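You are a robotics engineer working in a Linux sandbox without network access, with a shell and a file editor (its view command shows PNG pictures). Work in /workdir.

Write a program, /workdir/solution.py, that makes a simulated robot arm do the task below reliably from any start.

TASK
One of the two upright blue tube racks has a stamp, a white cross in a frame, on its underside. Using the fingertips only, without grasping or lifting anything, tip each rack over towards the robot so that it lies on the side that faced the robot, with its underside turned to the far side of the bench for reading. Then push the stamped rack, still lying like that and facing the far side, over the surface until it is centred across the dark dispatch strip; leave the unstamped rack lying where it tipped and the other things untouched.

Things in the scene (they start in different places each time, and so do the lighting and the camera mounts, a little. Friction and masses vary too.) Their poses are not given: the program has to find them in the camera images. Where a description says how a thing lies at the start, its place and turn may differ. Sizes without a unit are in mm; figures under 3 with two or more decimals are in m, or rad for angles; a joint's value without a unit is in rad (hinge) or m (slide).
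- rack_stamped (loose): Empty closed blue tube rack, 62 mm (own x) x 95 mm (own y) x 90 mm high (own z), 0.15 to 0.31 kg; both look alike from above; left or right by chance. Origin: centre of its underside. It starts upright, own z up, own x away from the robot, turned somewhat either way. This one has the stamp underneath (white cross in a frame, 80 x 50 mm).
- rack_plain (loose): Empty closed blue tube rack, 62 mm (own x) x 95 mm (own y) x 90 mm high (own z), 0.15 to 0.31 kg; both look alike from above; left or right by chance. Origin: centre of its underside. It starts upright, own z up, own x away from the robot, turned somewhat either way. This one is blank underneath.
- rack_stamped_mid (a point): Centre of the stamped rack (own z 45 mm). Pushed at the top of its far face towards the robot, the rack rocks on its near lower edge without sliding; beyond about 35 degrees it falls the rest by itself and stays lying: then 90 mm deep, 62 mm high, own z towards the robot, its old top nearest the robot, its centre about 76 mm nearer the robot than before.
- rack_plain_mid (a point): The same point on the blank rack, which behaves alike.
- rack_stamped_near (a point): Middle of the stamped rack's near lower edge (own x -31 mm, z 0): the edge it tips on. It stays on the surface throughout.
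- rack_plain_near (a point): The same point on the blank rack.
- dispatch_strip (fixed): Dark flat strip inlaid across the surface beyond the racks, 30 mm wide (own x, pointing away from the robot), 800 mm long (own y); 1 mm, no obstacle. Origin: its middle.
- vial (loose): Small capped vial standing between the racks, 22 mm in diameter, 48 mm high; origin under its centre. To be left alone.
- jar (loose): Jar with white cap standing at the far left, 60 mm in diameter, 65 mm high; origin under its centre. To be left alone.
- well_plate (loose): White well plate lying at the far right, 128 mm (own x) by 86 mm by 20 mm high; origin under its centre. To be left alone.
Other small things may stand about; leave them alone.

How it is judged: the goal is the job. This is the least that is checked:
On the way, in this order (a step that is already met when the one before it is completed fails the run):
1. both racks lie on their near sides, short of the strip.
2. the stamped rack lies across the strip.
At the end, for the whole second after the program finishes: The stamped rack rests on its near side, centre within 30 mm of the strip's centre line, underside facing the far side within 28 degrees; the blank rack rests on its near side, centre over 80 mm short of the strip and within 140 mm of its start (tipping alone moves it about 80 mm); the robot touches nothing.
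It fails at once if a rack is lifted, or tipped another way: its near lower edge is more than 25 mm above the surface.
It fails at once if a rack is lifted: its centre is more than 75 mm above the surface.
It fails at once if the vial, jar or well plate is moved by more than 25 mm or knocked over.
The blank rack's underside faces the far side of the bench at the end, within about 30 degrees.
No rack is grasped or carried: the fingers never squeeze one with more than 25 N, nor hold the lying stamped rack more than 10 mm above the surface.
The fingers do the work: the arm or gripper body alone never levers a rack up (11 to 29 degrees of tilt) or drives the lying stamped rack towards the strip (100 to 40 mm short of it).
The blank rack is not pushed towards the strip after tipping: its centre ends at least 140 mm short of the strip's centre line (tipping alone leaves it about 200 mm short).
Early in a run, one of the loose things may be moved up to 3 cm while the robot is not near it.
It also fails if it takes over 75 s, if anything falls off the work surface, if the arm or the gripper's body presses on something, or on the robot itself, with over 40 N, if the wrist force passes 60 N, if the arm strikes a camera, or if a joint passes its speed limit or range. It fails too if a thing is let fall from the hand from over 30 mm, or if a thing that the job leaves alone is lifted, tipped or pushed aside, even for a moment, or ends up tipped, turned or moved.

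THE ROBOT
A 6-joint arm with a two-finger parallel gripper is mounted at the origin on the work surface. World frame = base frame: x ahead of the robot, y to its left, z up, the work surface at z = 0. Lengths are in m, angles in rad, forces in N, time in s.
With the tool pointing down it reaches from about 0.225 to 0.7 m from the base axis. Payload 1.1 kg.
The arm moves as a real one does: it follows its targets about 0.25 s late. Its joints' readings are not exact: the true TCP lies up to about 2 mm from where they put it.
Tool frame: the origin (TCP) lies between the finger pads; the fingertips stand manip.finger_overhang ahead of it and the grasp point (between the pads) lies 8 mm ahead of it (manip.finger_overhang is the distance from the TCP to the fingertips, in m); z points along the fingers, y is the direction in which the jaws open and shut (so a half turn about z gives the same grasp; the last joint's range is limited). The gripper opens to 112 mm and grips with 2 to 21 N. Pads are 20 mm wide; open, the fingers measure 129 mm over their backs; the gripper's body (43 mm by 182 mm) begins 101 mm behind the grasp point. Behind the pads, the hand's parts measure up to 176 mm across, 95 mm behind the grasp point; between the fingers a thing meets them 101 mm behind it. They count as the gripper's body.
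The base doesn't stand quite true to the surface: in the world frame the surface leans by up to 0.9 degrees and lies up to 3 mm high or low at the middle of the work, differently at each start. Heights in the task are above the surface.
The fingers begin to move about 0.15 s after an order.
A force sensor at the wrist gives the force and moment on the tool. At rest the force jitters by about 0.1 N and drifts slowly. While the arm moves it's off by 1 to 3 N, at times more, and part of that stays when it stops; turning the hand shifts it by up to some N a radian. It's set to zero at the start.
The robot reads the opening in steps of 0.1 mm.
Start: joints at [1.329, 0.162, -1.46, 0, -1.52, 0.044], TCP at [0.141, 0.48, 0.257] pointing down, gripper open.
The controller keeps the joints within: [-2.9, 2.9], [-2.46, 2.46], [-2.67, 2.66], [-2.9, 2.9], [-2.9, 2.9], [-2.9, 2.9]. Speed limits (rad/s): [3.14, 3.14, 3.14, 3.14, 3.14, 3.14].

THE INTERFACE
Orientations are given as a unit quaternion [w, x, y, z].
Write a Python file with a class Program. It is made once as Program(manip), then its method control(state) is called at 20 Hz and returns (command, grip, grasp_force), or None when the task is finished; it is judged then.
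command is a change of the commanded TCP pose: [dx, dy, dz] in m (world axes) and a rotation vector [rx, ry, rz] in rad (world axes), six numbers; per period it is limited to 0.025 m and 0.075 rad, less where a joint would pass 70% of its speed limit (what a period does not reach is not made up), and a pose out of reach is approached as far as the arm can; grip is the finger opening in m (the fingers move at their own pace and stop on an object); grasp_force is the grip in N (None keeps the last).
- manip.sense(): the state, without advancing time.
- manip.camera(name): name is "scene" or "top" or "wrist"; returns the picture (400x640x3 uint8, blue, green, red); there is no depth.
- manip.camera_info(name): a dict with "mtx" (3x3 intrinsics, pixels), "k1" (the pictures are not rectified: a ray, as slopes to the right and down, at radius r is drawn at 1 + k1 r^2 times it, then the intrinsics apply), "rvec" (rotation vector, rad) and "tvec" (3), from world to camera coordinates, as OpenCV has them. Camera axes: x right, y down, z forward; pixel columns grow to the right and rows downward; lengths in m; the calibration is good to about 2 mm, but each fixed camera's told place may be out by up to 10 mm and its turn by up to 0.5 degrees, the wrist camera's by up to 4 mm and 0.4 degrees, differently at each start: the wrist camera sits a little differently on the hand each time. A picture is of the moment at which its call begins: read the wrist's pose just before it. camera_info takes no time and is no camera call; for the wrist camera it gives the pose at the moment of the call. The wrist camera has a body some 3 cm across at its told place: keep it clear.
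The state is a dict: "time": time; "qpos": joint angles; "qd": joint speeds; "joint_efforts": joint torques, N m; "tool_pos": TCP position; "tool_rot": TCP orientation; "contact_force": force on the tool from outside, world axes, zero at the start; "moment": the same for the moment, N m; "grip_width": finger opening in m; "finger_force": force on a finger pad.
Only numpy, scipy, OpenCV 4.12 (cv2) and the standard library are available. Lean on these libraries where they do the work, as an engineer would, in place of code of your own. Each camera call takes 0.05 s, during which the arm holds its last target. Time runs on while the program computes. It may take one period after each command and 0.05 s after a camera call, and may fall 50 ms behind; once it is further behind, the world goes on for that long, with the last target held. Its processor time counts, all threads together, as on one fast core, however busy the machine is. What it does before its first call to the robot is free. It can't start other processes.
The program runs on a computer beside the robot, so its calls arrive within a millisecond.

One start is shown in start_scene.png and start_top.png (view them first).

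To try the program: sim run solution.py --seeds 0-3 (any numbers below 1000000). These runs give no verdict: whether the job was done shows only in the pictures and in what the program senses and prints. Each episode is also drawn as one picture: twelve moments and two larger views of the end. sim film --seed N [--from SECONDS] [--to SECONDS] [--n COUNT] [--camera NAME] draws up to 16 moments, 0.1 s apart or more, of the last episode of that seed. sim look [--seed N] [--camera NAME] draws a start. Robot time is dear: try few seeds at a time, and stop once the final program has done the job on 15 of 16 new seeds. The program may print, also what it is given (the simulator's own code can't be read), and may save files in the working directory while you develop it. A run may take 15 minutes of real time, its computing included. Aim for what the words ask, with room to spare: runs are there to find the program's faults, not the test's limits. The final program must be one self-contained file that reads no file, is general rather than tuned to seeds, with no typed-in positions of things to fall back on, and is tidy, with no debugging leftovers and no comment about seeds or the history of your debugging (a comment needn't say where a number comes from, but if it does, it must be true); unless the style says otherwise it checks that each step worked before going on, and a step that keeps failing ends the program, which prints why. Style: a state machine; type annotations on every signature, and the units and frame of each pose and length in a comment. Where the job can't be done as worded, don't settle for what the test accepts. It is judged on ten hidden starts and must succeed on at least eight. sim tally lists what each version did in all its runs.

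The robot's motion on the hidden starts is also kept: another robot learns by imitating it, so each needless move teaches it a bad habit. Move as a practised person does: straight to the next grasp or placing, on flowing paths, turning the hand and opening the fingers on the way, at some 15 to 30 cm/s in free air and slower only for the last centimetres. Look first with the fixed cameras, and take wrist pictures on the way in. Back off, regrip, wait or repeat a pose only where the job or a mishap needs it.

View /workdir/start_scene.png

View /workdir/start_top.png

```bash
cd /workdir; ls -la; sim --help; nproc; python3 -V
```

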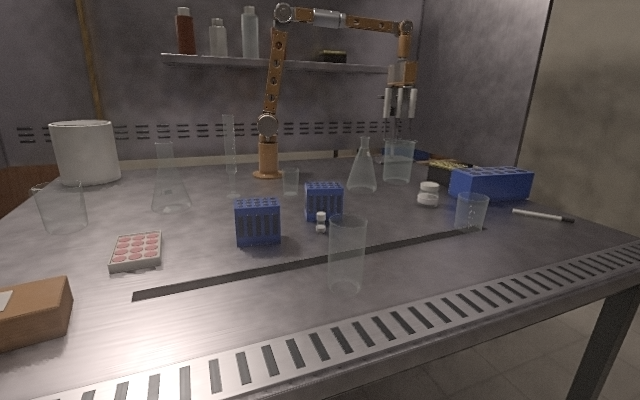

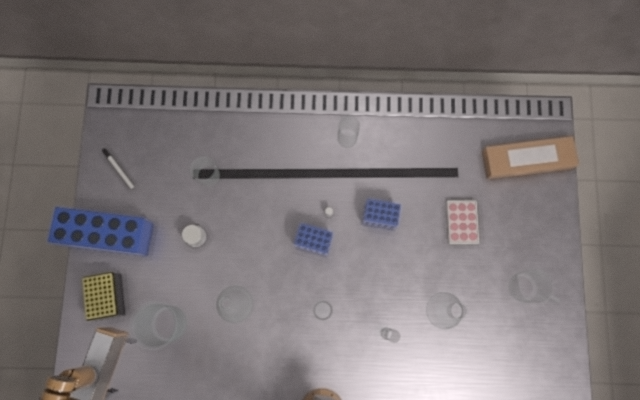

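```text
total 624
drwxr-xr-x  3 agent agent   4096 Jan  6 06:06 .
drwxr-xr-x 23 root  root    4096 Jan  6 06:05 ..
drwxr-xr-x  2 agent agent   4096 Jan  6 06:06 pics
-rw-r--r--  1 agent agent 335579 Jan  1  1970 start_scene.png
-rw-r--r--  1 agent agent 290626 Jan  1  1970 start_top.png
usage: sim [-h] {run,look,film,tally} ...

positional arguments:
  {run,look,film,tally}

options:
  -h, --help            show this help message and exit
4
Python 3.13.15
```

```bash
cd /workdir; for c in run look film tally; do sim $c --help; done; ls pics; for s in 0 1 2 3 4 5; do sim look --seed $s; done; sim look --seed 0 --camera wrist; ls pics
```

```text
usage: sim run [-h] [--seeds SEEDS] [--film] program

positional arguments:
  program

options:
  -h, --help     show this help message and exit
  --seeds SEEDS
  --film
usage: sim look [-h] [--seed SEED] [--camera CAMERA]

options:
  -h, --help       show this help message and exit
  --seed SEED
  --camera CAMERA
usage: sim film [-h] [--seed SEED] [--from START] [--to STOP] [--n N]
                [--camera CAMERA]

options:
  -h, --help       show this help message and exit
  --seed SEED
  --from START
  --to STOP
  --n N
  --camera CAMERA
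usage: sim tally [-h] [program]

positional arguments:
  program

options:
  -h, --help  show this help message and exit
picture: /workdir/pics/look_1.png
picture: /workdir/pics/look_2.png
picture: /workdir/pics/look_3.png
picture: /workdir/pics/look_4.png
picture: /workdir/pics/look_5.png
picture: /workdir/pics/look_6.png
picture: /workdir/pics/look_7.png
look_1.png
look_2.png
look_3.png
look_4.png
look_5.png
look_6.png
look_7.png
```

```bash
cd /workdir; python3 -c "
import cv2,numpy as np
im=[cv2.imread(f'pics/look_{i}.png') for i in range(1,8)]
print([i.shape for i in im])
"
mkdir -p d; cat > probe.py <<'E'
import numpy as np, cv2, pickle, time,os
class Program:
    def __init__(s,m):
        s.m=m
    def control(s,st):
        m=s.m
        d={'st':st,'fo':m.finger_overhang}
        for c in ['scene','top','wrist']:
            d[c+'_i']=m.camera_info(c); d[c]=m.camera(c)
        n=len(os.listdir('/workdir/d'))
        pickle.dump(d,open(f'/workdir/d/p{int(d["top"].sum())}.pkl','wb'))
        print(int(d["top"].sum()),{k:v for k,v in d.items() if k not in['scene','top','wrist']}, [a for a in dir(m) if a[0]!='_'])
        return None
E
sim run probe.py --seeds 0-1; ls d
```

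View /workdir/pics/look_1.png

View /workdir/pics/look_7.png

```text
[(400, 640, 3), (400, 640, 3), (400, 640, 3), (400, 640, 3), (400, 640, 3), (400, 640, 3), (400, 640, 3)]
seed 0: ran (1.45 s)
  peaks (forces smoothed over 0.04 s; joint_speed as a share of its limit): {'wrist_N': 0.01, 'joint_speed': 0.0}
  printed:
    102254945 {'st': {'time': 0.0, 'qpos': array([ 1.32945625,  0.1614918 , -1.46649951,  0.00291171, -1.52023908,
            0.04370246]), 'qd': array([ 0.00095169, -0.00084739, -0.00181404, -0.00088538, -0.00168335,
           -0.00022779]), 'joint_efforts': array([ 1.15620735e-02, -1.19703037e+01,  7.70249992e+00, -4.86080427e-01,
           -1.68538162e-01,  1.41750885e-02]), 'tool_pos': array([0.13933955, 0.47795332, 0.25447956]), 'tool_rot': array([ 0.00097946,  0.80041611,  0.59943383, -0.00348839]), 'contact_force': array([0., 0., 0.]), 'moment': array([-5.01020311e-05, -7.04951584e-04,  4.26432544e-04]), 'finger_force': 0.0, 'grip_width': 0.111622}, 'fo': 0.019, 'scene_i': {'mtx': array([[320.53872924,   0.        , 320.32462173],
           [  0.        , 320.53872924, 201.19714639],
           [  0.        ,   0.        ,   1.        ]]), 'k1': -0.022121567046359775, 'rvec': array([ 1.7204299 ,  1.147362  , -0.72703604]), 'tvec': array([-0.21587705, -0.15612482,  1.24685273])}, 'top_i': {'mtx': array([[547.01651362,   0.        , 323.03416255],
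           [  0.        , 547.01651362, 204.36671704],
           [  0.        ,   0.        ,   1.        ]]), 'k1': 0.04038704336731503, 'rvec': array([ 2.10836602, -2.13144552,  0.19190117]), 'tvec': array([-0.00843742,  0.56615979,  1.51740323])}, 'wrist_i': {'mtx': array([[444.79768487,   0.        , 320.83358182],
           [  0.        , 444.79768487, 196.76114274],
           [  0.        ,   0.        ,   1.        ]]), 'k1': -0.04876278295447342, 'rvec': array([-2.83339688,  0.40617412,  0.06274622]), 'tvec': array([-0.00151148,  0.44195098,  0.55316894])}} ['PlanningError', 'camera', 'camera_info', 'finger_overhang', 'sense']
seed 1: ran (1.45 s)
  peaks (forces smoothed over 0.04 s; joint_speed as a share of its limit): {'wrist_N': 0.2, 'joint_speed': 0.0}
  printed:
    94158253 {'st': {'time': 0.0, 'qpos': array([ 1.33140276,  0.16150422, -1.4599693 ,  0.00282134, -1.51911435,
            0.04227992]), 'qd': array([-0.00408908,  0.00042378, -0.00094143, -0.00438707, -0.00279667,
            0.0011323 ]), 'joint_efforts': array([ -0.1220699 , -11.88864869,   9.072017  ,  -0.48578097,
            -0.08487077,   0.03274834]), 'tool_pos': array([0.13900957, 0.48057148, 0.25732902]), 'tool_rot': array([-1.40793810e-03,  7.99405829e-01,  6.00789550e-01, -5.04860180e-04]), 'contact_force': array([0., 0., 0.]), 'moment': array([0.00817079, 0.00544688, 0.00307884]), 'finger_force': 0.0, 'grip_width': 0.111622}, 'fo': 0.019, 'scene_i': {'mtx': array([[320.53872924,   0.        , 320.32462173],
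           [  0.        , 320.53872924, 201.19714639],
           [  0.        ,   0.        ,   1.        ]]), 'k1': -0.022121567046359775, 'rvec': array([ 1.69783601,  1.08282391, -0.73912402]), 'tvec': array([-0.23880875, -0.137447  ,  1.24428191])}, 'top_i': {'mtx': array([[547.01651362,   0.        , 323.03416255],
           [  0.        , 547.01651362, 204.36671704],
           [  0.        ,   0.        ,   1.        ]]), 'k1': 0.04038704336731503, 'rvec': array([ 2.10285565, -2.14676683,  0.18765421]), 'tvec': array([0.01795042, 0.55501661, 1.5410014 ])}, 'wrist_i': {'mtx': array([[444.79768487,   0.        , 320.83358182],
           [  0.        , 444.79768487, 196.76114274],
           [  0.        ,   0.        ,   1.        ]]), 'k1': -0.04876278295447342, 'rvec': array([-2.8412712 ,  0.40229043,  0.06108923]), 'tvec': array([-0.00210114,  0.44619817,  0.55358297])}} ['PlanningError', 'camera', 'camera_info', 'finger_overhang', 'sense']
2 run
p102254945.pkl
p94158253.pkl
```

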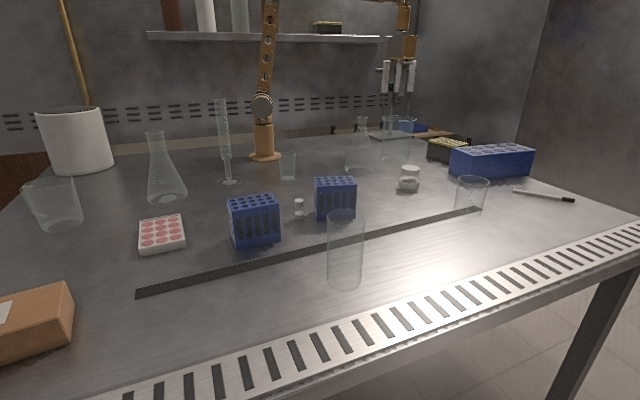

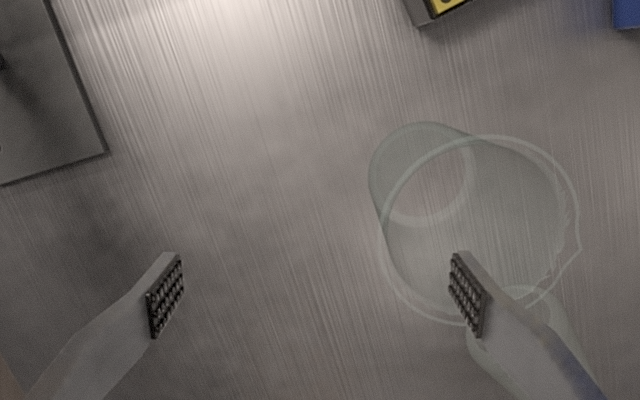

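```bash
cd /workdir; for s in 0 1 2 3 4 5 6 7; do sim look --seed $s --camera top; done; python3 -c "
import cv2,numpy as np
im=[cv2.imread(f'pics/look_{i}.png') for i in range(8,16)]
cv2.imwrite('m.png',np.vstack([np.hstack(im[i:i+2]) for i in range(0,8,2)]))
im=[cv2.imread(f'pics/look_{i}.png') for i in range(1,7)]
cv2.imwrite('m2.png',np.vstack([np.hstack(im[i:i+2]) for i in range(0,6,2)]))
"; ls pics
```

View /workdir/m.png

View /workdir/m2.png

```text
picture: /workdir/pics/look_8.png
picture: /workdir/pics/look_9.png
picture: /workdir/pics/look_10.png
picture: /workdir/pics/look_11.png
picture: /workdir/pics/look_12.png
picture: /workdir/pics/look_13.png
picture: /workdir/pics/look_14.png
picture: /workdir/pics/look_15.png
look_1.png
look_10.png
look_11.png
look_12.png
look_13.png
look_14.png
look_15.png
look_2.png
look_3.png
look_4.png
look_5.png
look_6.png
look_7.png
look_8.png
look_9.png
```

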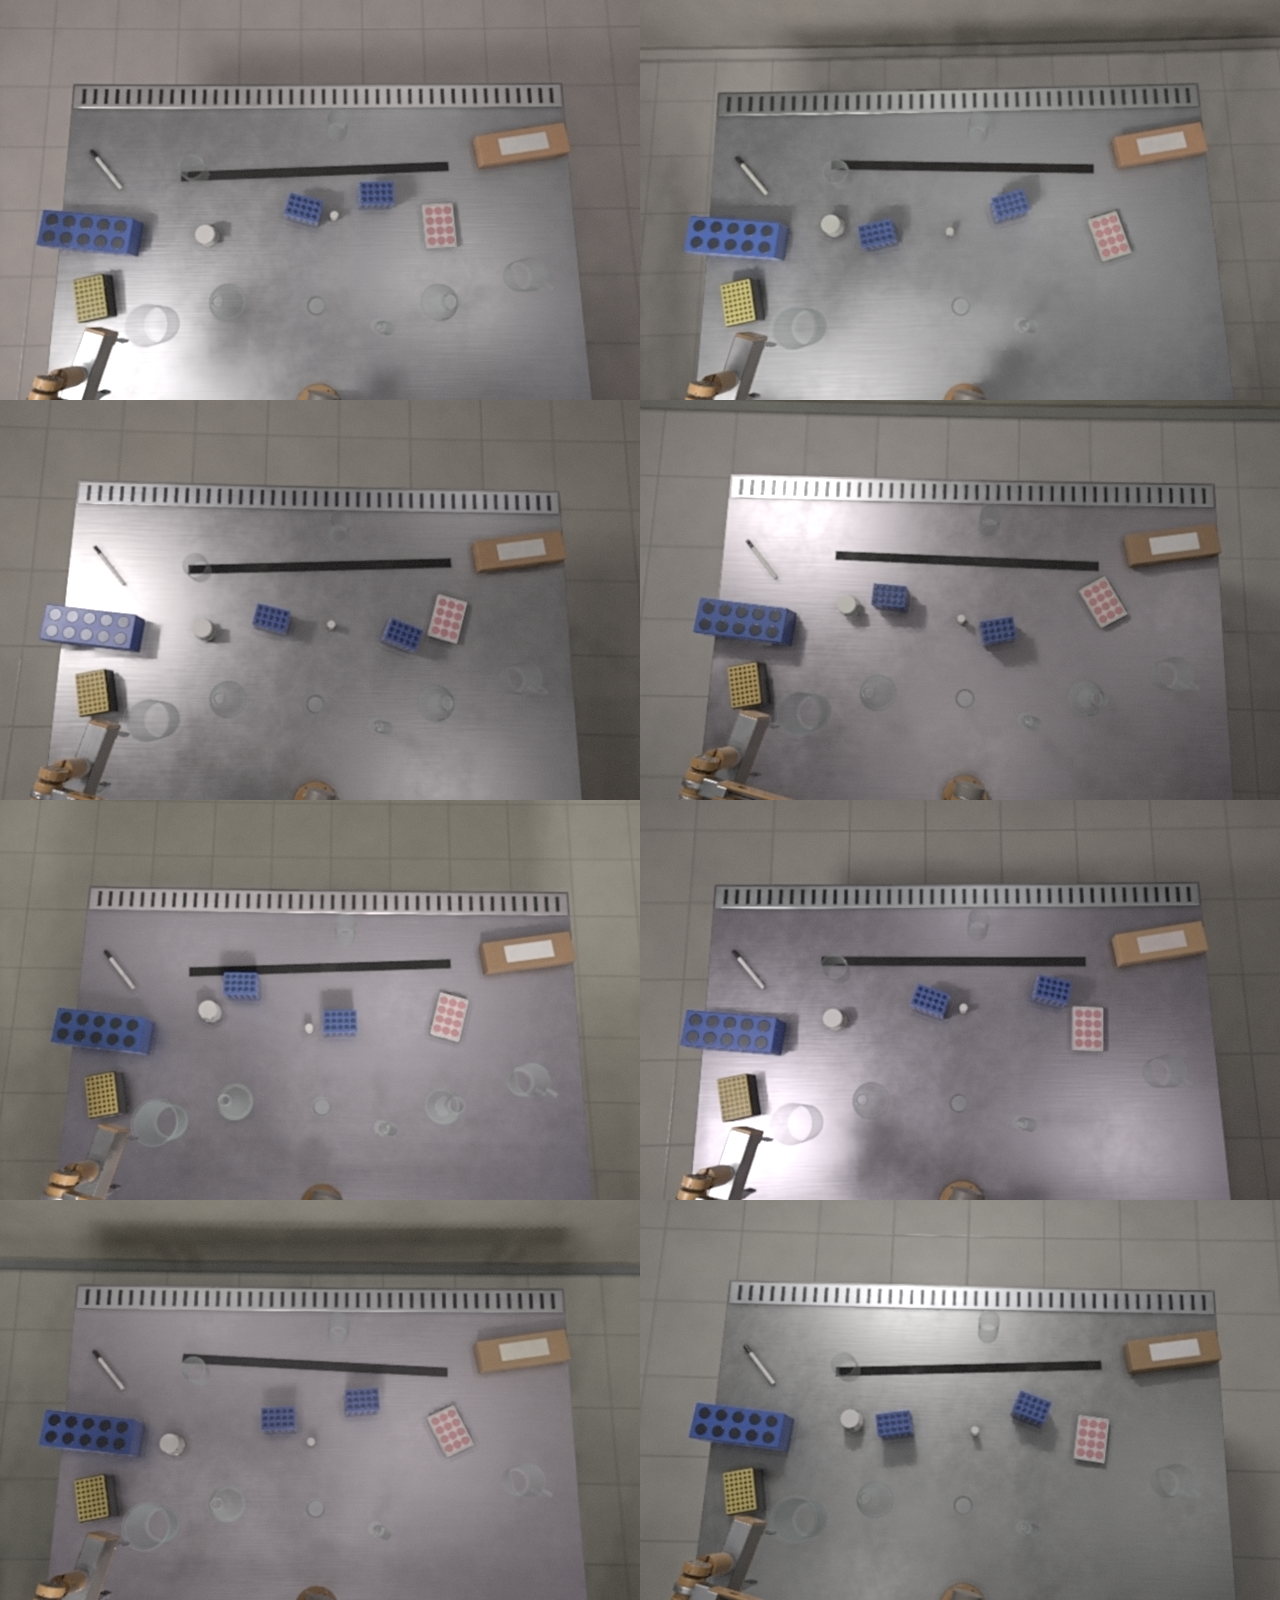

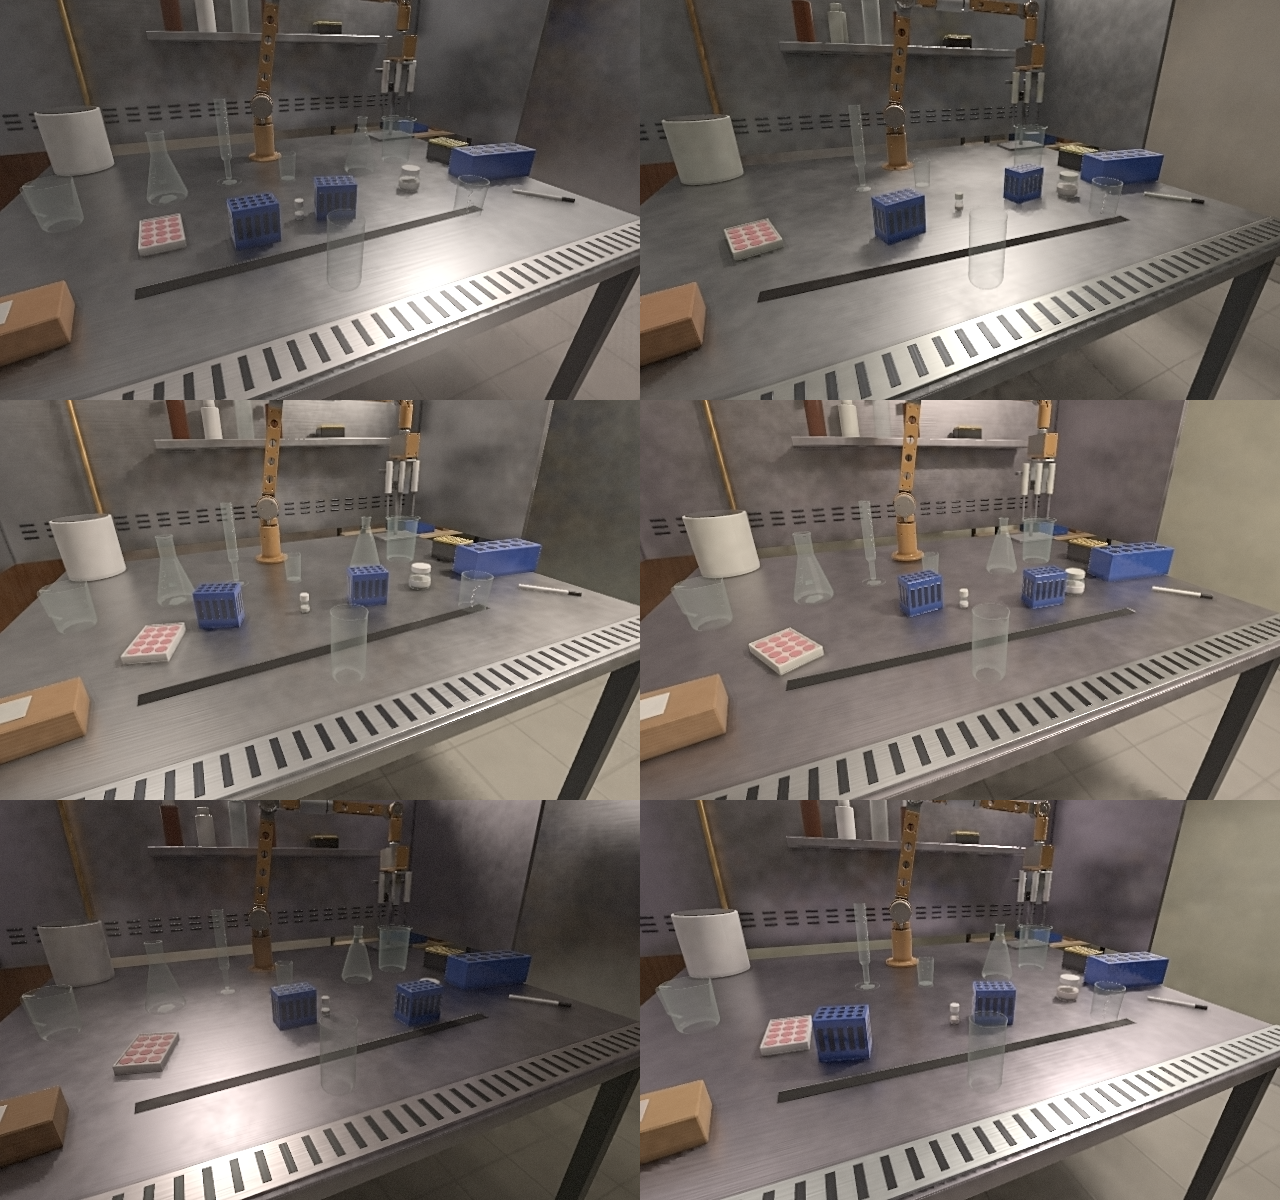

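```bash
cd /workdir; sim run probe.py --seeds 2-7 | grep -E "^seed|^    [0-9]+ " | cut -c1-20; cat > u.py <<'E'
import numpy as np, cv2, pickle, glob, os
from scipy.spatial.transform import Rotation as R
def load():
    return [pickle.load(open(f,'rb')) for f in sorted(glob.glob('/workdir/d/p*.pkl'),key=os.path.getmtime)]
def proj(i,P):
    return cv2.projectPoints(np.asarray(P,float).reshape(-1,3),i['rvec'],i['tvec'],i['mtx'],np.array([i['k1'],0,0,0]))[0].reshape(-1,2)
def cpos(i): return -cv2.Rodrigues(i['rvec'])[0].T@i['tvec']
def back(i,uv,z):
    n=cv2.undistortPoints(np.array(uv,float).reshape(-1,1,2),i['mtx'],np.array([i['k1'],0,0,0])).reshape(-1,2)
    d=np.c_[n,np.ones(len(n))]@cv2.Rodrigues(i['rvec'])[0];c=cpos(i)
    return c+d*((z-c[2])/d[:,2:])
E
python3 -c "
from u import *
np.set_printoptions(precision=4,suppress=True)
D=load()
ims=[]
for d in D:
    st=d['st'];Rt=R.from_quat(st['tool_rot'],scalar_first=True).as_matrix()
    print(cpos(d['top_i']),cpos(d['scene_i']),Rt.T@(cpos(d['wrist_i'])-st['tool_pos']),Rt.T@cv2.Rodrigues(d['wrist_i']['rvec'])[0][2])
    xs,ys=np.meshgrid(np.arange(.85,.1,-.001),np.arange(.5,-.5,-.001),indexing='ij')
    uv=proj(d['top_i'],np.c_[xs.ravel(),ys.ravel(),0*xs.ravel()]).reshape(*xs.shape,2).astype('f4')
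    im=cv2.remap(d['top'],uv,None,cv2.INTER_CUBIC)
    im[50::100,::4]=(0,255,0);im[::4,::100]=(0,255,0)
    ims.append(im)
print(Rt)
cv2.imwrite('m.png',np.vstack([np.hstack(ims[i:i+2]) for i in (0,2)]))
d=D[2]
print(back(d['scene_i'],[(236,182),(293,181),(173,203),(365,172),(349,277)],0))
cv2.imwrite('m2.png',cv2.resize(d['scene'][60:320,100:520],None,fx=3,fy=3,interpolation=cv2.INTER_CUBIC))
"
```

View /workdir/m.png

View /workdir/m2.png

```text
seed 2: ran (1.45 s)
    93865743 {'st': 
seed 3: ran (1.45 s)
    91586330 {'st': 
seed 4: ran (1.45 s)
    95144193 {'st': 
seed 5: ran (1.45 s)
    94206868 {'st': 
seed 6: ran (1.45 s)
    87139200 {'st': 
seed 7: ran (1.45 s)
    95311967 {'st': 
[ 0.2732 -0.0239  1.5962] [ 1.1883 -0.278   0.3692] [ 0.0795  0.0034 -0.1544] [-0.2717 -0.0009  0.9624]
[0.2695 0.0025 1.6157] [ 1.1972 -0.2971  0.3204] [ 0.0795  0.0034 -0.1544] [-0.272  -0.0009  0.9623]
[ 0.2671 -0.0074  1.6171] [ 1.2061 -0.2553  0.3537] [ 0.0795  0.0034 -0.1545] [-0.2716 -0.0009  0.9624]
[ 0.26   -0.0011  1.6222] [ 1.2047 -0.2678  0.3482] [ 0.0795  0.0034 -0.1545] [-0.2716 -0.0009  0.9624]
[ 0.2538 -0.007   1.6146] [ 1.2015 -0.2816  0.3584] [ 0.0795  0.0034 -0.1545] [-0.2716 -0.0009  0.9624]
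[ 0.2638 -0.0095  1.6006] [ 1.1966 -0.2898  0.3499] [ 0.0795  0.0034 -0.1544] [-0.2717 -0.0009  0.9624]
[ 0.3056 -0.018   1.6116] [ 1.1949 -0.28    0.3563] [ 0.0795  0.0033 -0.1544] [-0.2717 -0.0009  0.9624]
[ 0.2364 -0.0292  1.5949] [ 1.1771 -0.2911  0.3308] [ 0.0795  0.0034 -0.1544] [-0.2718 -0.0009  0.9624]
[[ 0.2839  0.9588 -0.0044]
 [ 0.9588 -0.284  -0.006 ]
 [-0.007  -0.0026 -1.    ]]
[[ 0.0788 -0.1224  0.    ]
 [ 0.1582  0.0664  0.    ]
 [ 0.2028 -0.3305  0.    ]
 [ 0.1733  0.352   0.    ]
 [ 0.7585 -0.0189 -0.    ]]
```

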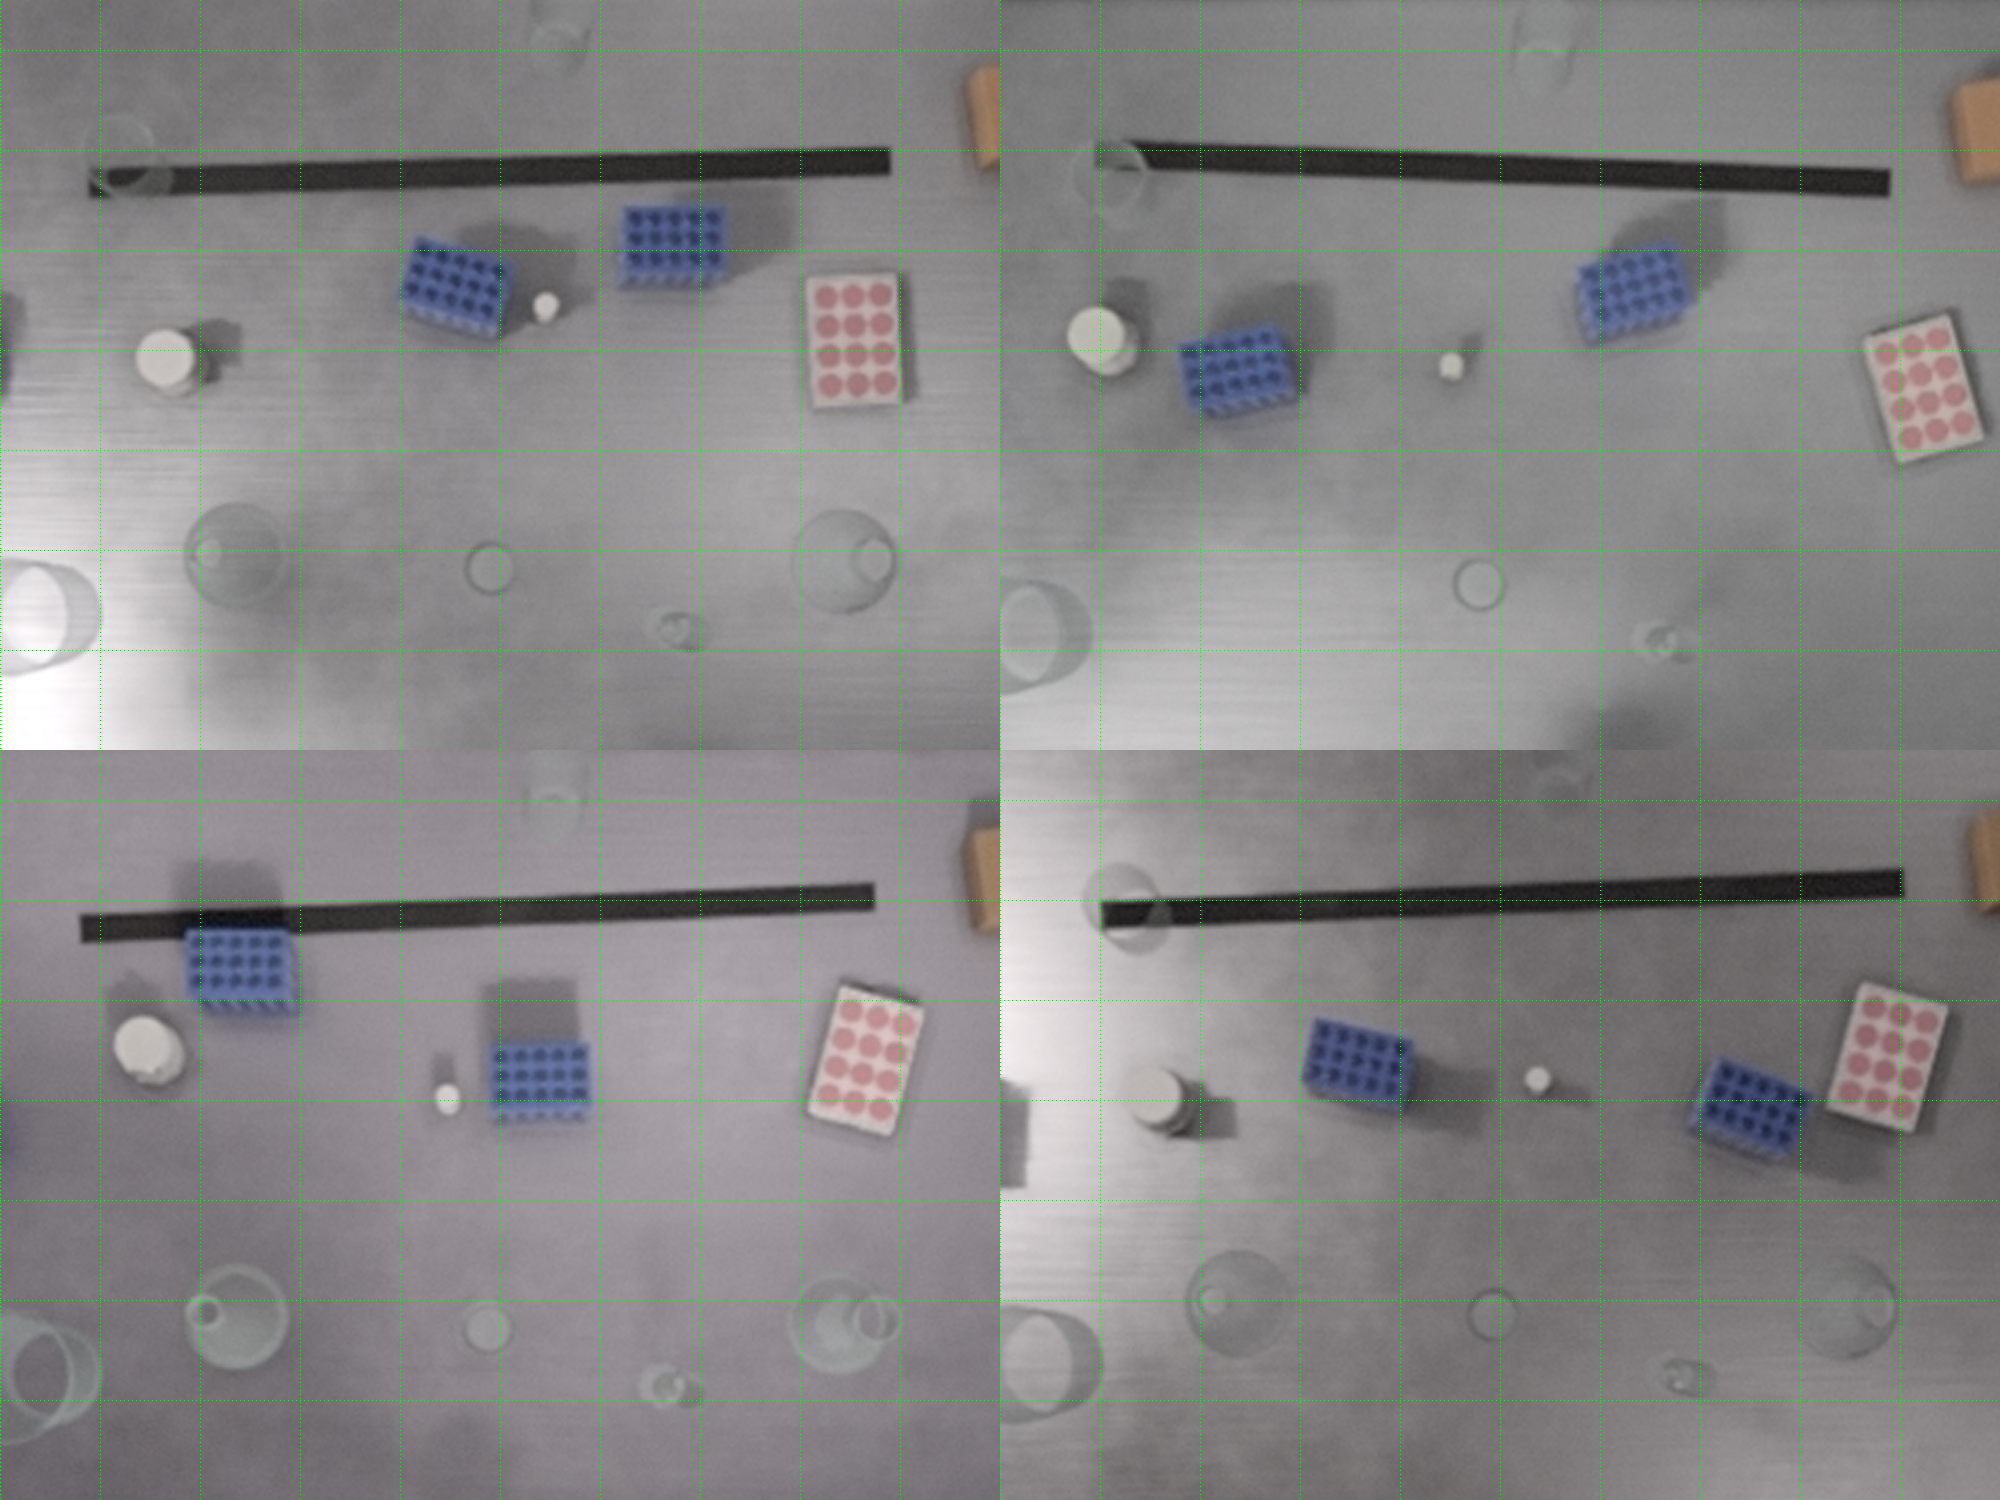

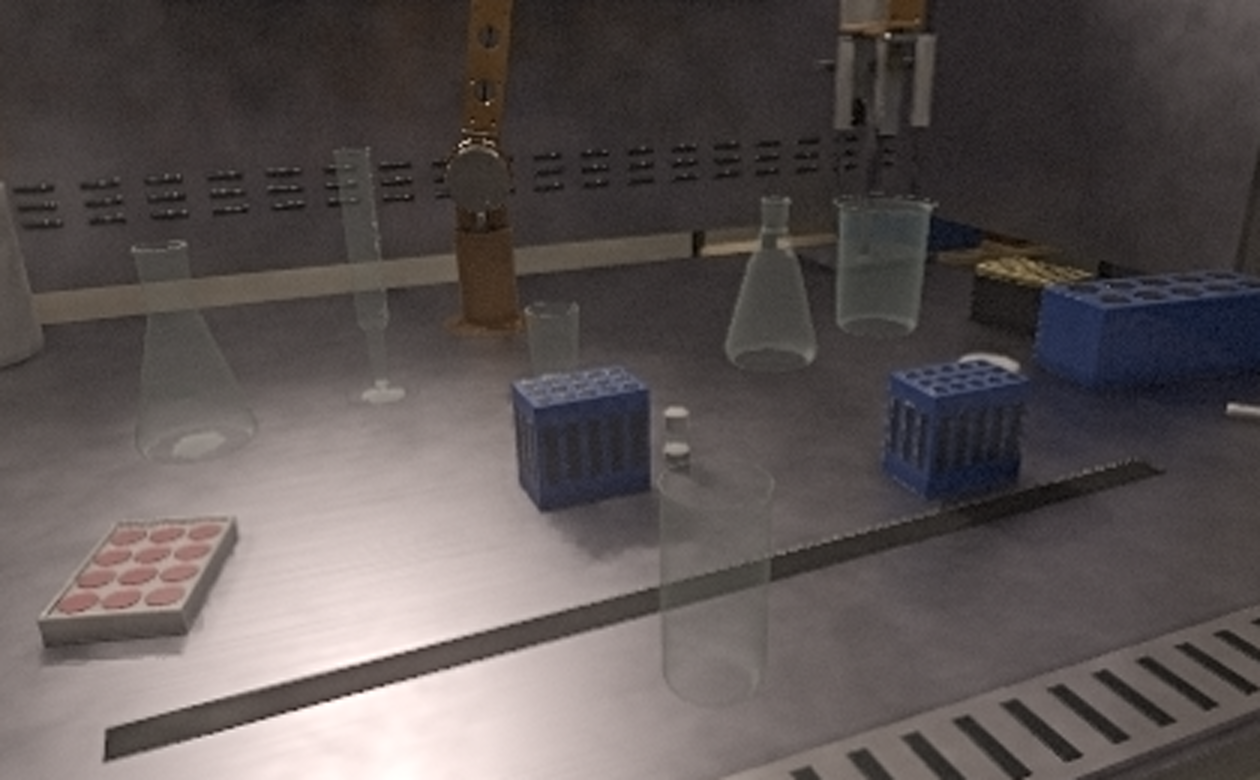

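```bash
cd /workdir; mkdir -p tops; time (for s in $(seq 8 47); do f=$(sim look --seed $s --camera top | awk '{print $2}'); mv $f tops/$s.png; done); python3 -c "
import cv2,numpy as np
im=[cv2.imread(f'tops/{i}.png')[130:340,150:510] for i in range(8,48)]
cv2.imwrite('m.png',np.vstack([np.hstack(im[i:i+5]) for i in range(0,40,5)]))
"
```

View /workdir/m.png

```text

real	3m51.763s
user	0m2.675s
sys	0m1.225s
```

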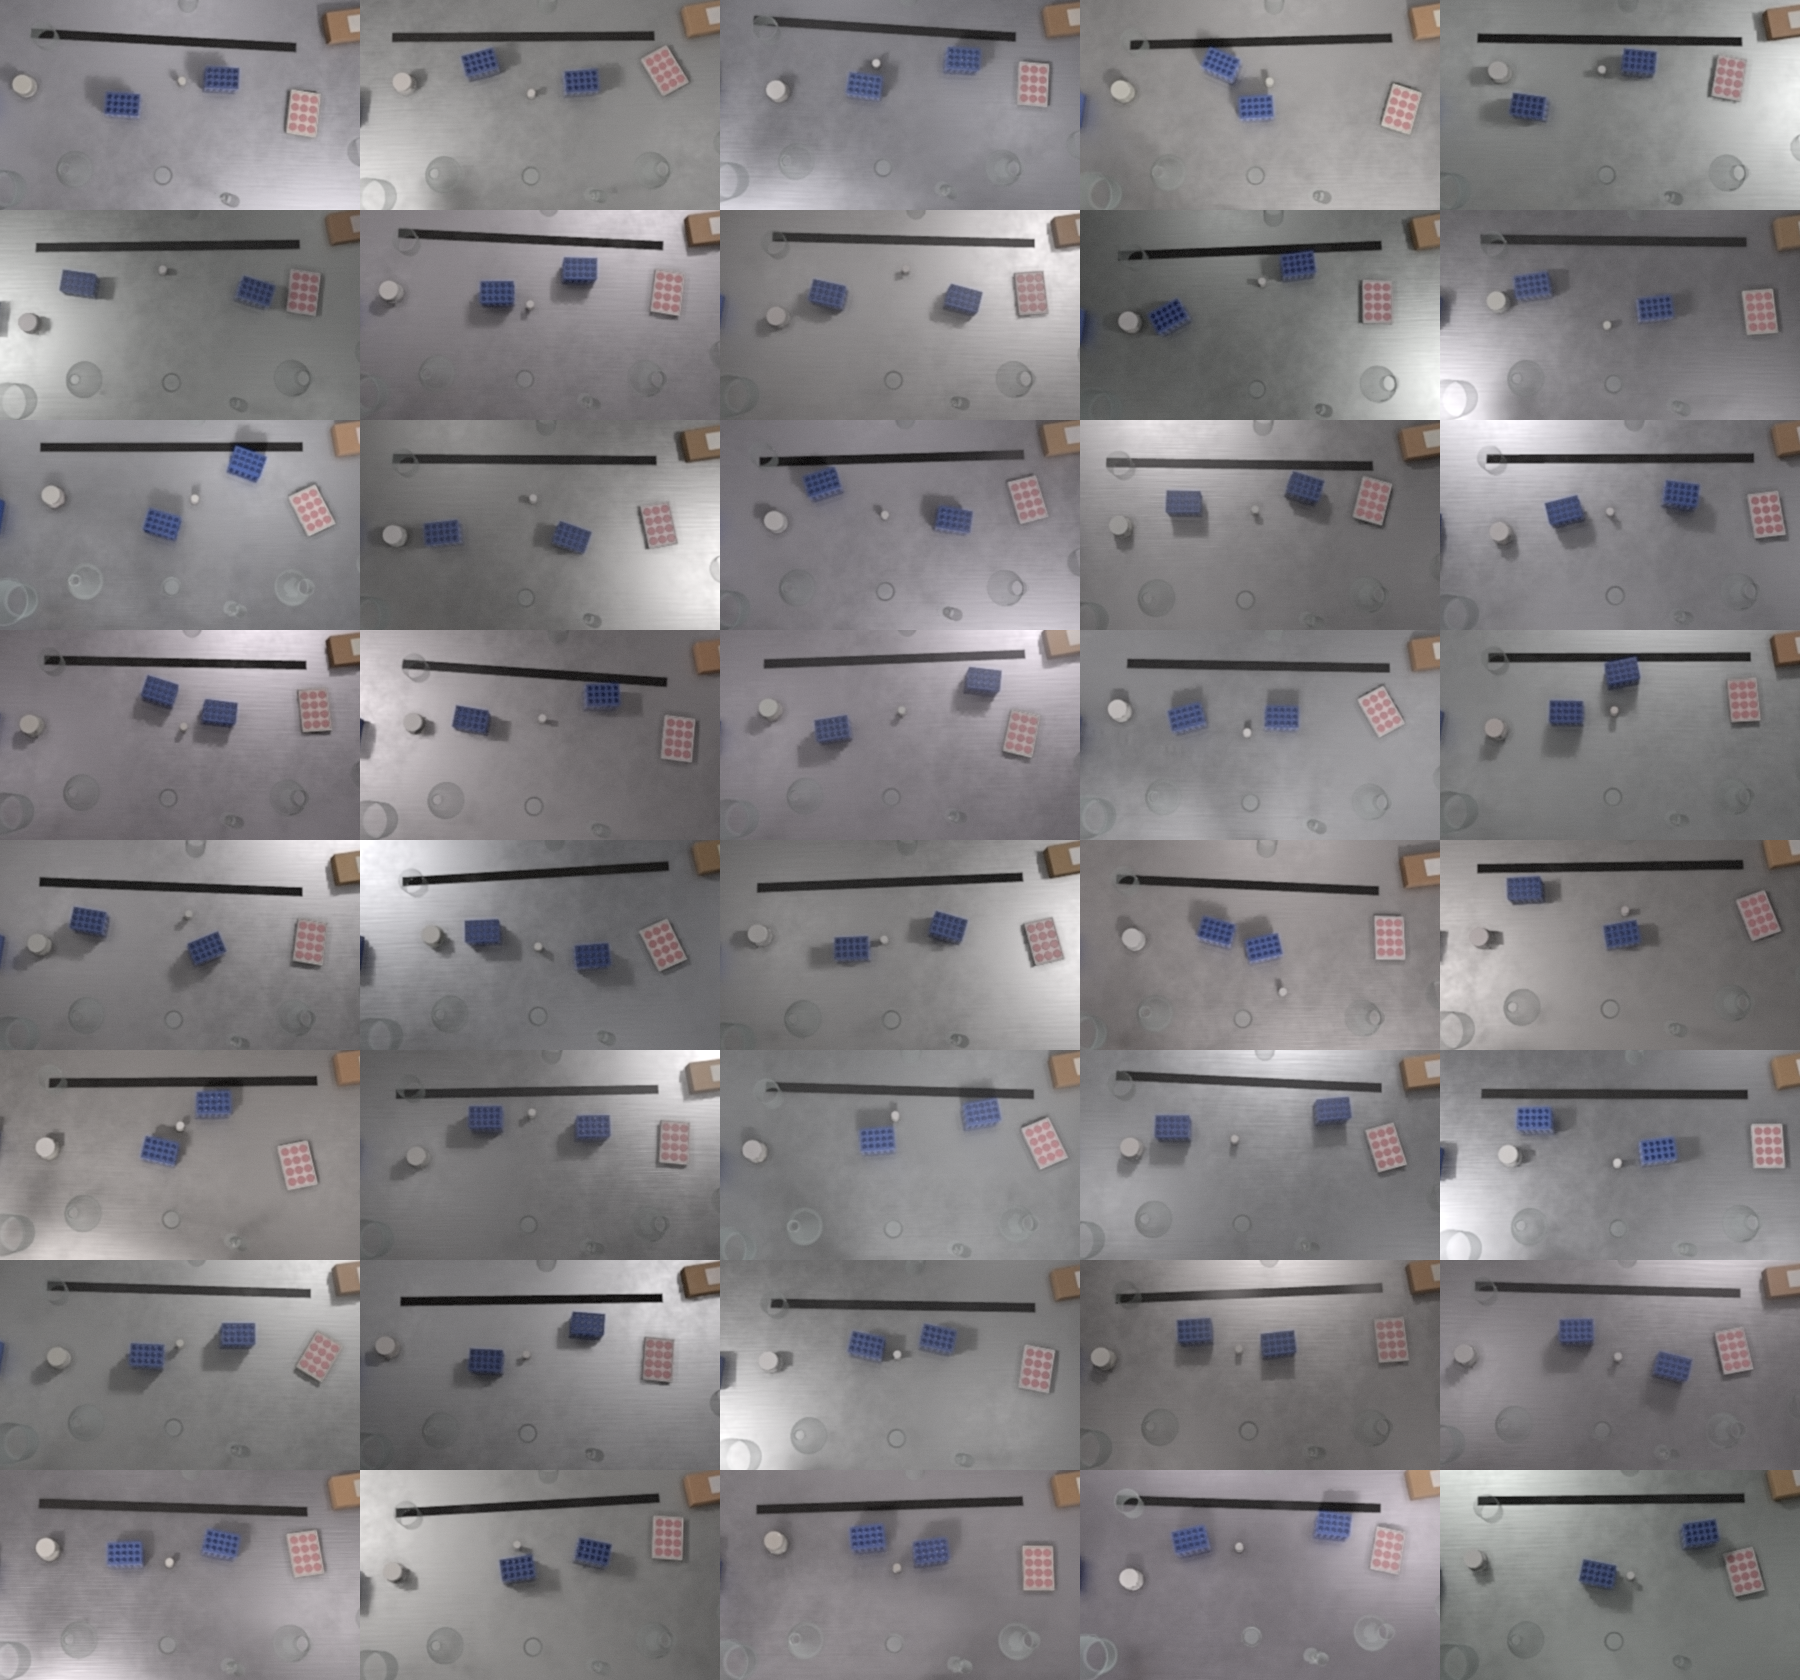

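```bash
cd /workdir; cat > t1.py <<'E'
from u import *
import time
D=load()
info=dict(D[0]['top_i']); info['rvec']=np.mean([d['top_i']['rvec'] for d in D],0); info['tvec']=np.mean([d['top_i']['tvec'] for d in D],0)
S=[(d['top'],d['top_i']) for d in D]+[(cv2.imread(f'tops/{s}.png'),info) for s in range(8,48)]
def plan(im,i,z,res=.002):
    xs,ys=np.meshgrid(np.arange(.75,.3,-res),np.arange(.48,-.48,-res),indexing='ij')
    uv=proj(i,np.c_[xs.ravel(),ys.ravel(),0*xs.ravel()+z]).reshape(*xs.shape,2).astype('f4')
    return cv2.remap(im,uv,None,cv2.INTER_LINEAR)
def ring(img,r):
    g=cv2.GaussianBlur(np.log(img.astype('f4')+10),(0,0),1.0)[...,2]
    gx=cv2.Sobel(g,cv2.CV_32F,1,0,scale=1/8);gy=cv2.Sobel(g,cv2.CV_32F,0,1,scale=1/8)
    m=np.hypot(gx,gy)+.012
    gx/=m;gy/=m
    n=int(r+3);y,x=np.mgrid[-n:n+1,-n:n+1].astype('f4');d=np.hypot(x,y)+1e-6
    w=np.exp(-.5*(d-r)**2);w/=w.sum()
    s=-(cv2.filter2D(gx,-1,w*x/d)+cv2.filter2D(gy,-1,w*y/d))
    return s
if __name__=='__main__':
  out=[]
  for k,(im,i) in enumerate(S):
    p=plan(im,i,.05);f=p.astype('f4')
    blue=(f[...,0]-f[...,2])/(f[...,0]+f[...,2]+20)
    pink=(f[...,2]-f[...,1])/(f[...,1]+f[...,2]+20)
    bad=cv2.dilate(((blue>.12)|(pink>.08)).astype('u1'),np.ones((7,7)))
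    t=time.time();res=[]
    for r in (15,5.5):
        s=ring(p,r); s[bad>0]=0
        _,v,_,l=cv2.minMaxLoc(s); cv2.circle(s,l,int(r+4),0,-1); cv2.circle(bad,l,int(r+8),1,-1)
        res+=[v,s.max()];out_l=l
        res.append(l)
    cv2.circle(p,res[2],18,(0,255,0));cv2.circle(p,res[5],9,(0,0,255))
    p[(blue>.12)]=(255,0,0);p[pink>.08]=(0,0,255)
    print(k,np.round(res[:2]+res[3:5],2),round(time.time()-t,3))
    out.append(cv2.resize(p,None,fx=.66,fy=.66,interpolation=cv2.INTER_AREA))
  cv2.imwrite('m.png',np.vstack([np.hstack(out[i:i+6]) for i in range(0,48,6)]))
E
python3 t1.py
```

View /workdir/m.png

```text
0 [0.71 0.52 0.88 0.58] 0.069
1 [0.75 0.43 0.84 0.48] 0.067
2 [0.78 0.51 0.83 0.47] 0.056
3 [0.36 0.36 0.88 0.5 ] 0.063
4 [0.39 0.37 0.84 0.47] 0.065
5 [0.69 0.49 0.9  0.52] 0.06
6 [0.71 0.44 0.84 0.41] 0.059
7 [0.69 0.46 0.83 0.56] 0.057
8 [0.78 0.55 0.81 0.56] 0.06
9 [0.61 0.4  0.84 0.57] 0.059
10 [0.79 0.36 0.91 0.54] 0.056
11 [0.77 0.44 0.82 0.52] 0.062
12 [0.67 0.49 0.89 0.61] 0.045
13 [0.42 0.41 0.83 0.49] 0.058
14 [0.72 0.44 0.79 0.46] 0.044
15 [0.63 0.41 0.49 0.46] 0.054
16 [0.85 0.46 0.84 0.52] 0.054
17 [0.68 0.35 0.87 0.49] 0.057
18 [0.77 0.47 0.84 0.5 ] 0.057
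19 [0.78 0.35 0.82 0.53] 0.056
20 [0.76 0.43 0.82 0.54] 0.054
21 [0.51 0.42 0.7  0.6 ] 0.055
22 [0.59 0.48 0.8  0.63] 0.059
23 [0.68 0.44 0.7  0.54] 0.062
24 [0.46 0.38 0.83 0.66] 0.054
25 [0.57 0.46 0.74 0.53] 0.062
26 [0.75 0.47 0.86 0.46] 0.061
27 [0.64 0.51 0.89 0.55] 0.06
28 [0.63 0.42 0.69 0.48] 0.062
29 [0.41 0.41 0.84 0.65] 0.058
30 [0.68 0.36 0.8  0.41] 0.056
31 [0.72 0.41 0.8  0.41] 0.056
32 [0.35 0.35 0.8  0.61] 0.058
33 [0.78 0.4  0.88 0.63] 0.058
34 [0.61 0.43 0.83 0.51] 0.066
35 [0.71 0.44 0.83 0.51] 0.057
36 [0.67 0.45 0.81 0.6 ] 0.054
37 [0.69 0.42 0.89 0.59] 0.061
38 [0.7  0.42 0.77 0.55] 0.055
39 [0.67 0.54 0.64 0.5 ] 0.057
40 [0.5  0.48 0.89 0.51] 0.06
41 [0.77 0.5  0.64 0.53] 0.06
42 [0.53 0.45 0.84 0.43] 0.054
43 [0.79 0.45 0.88 0.47] 0.055
44 [0.38 0.36 0.75 0.64] 0.06
45 [0.73 0.48 0.83 0.48] 0.059
46 [0.78 0.46 0.87 0.55] 0.061
47 [0.5  0.43 0.8  0.55] 0.058
```

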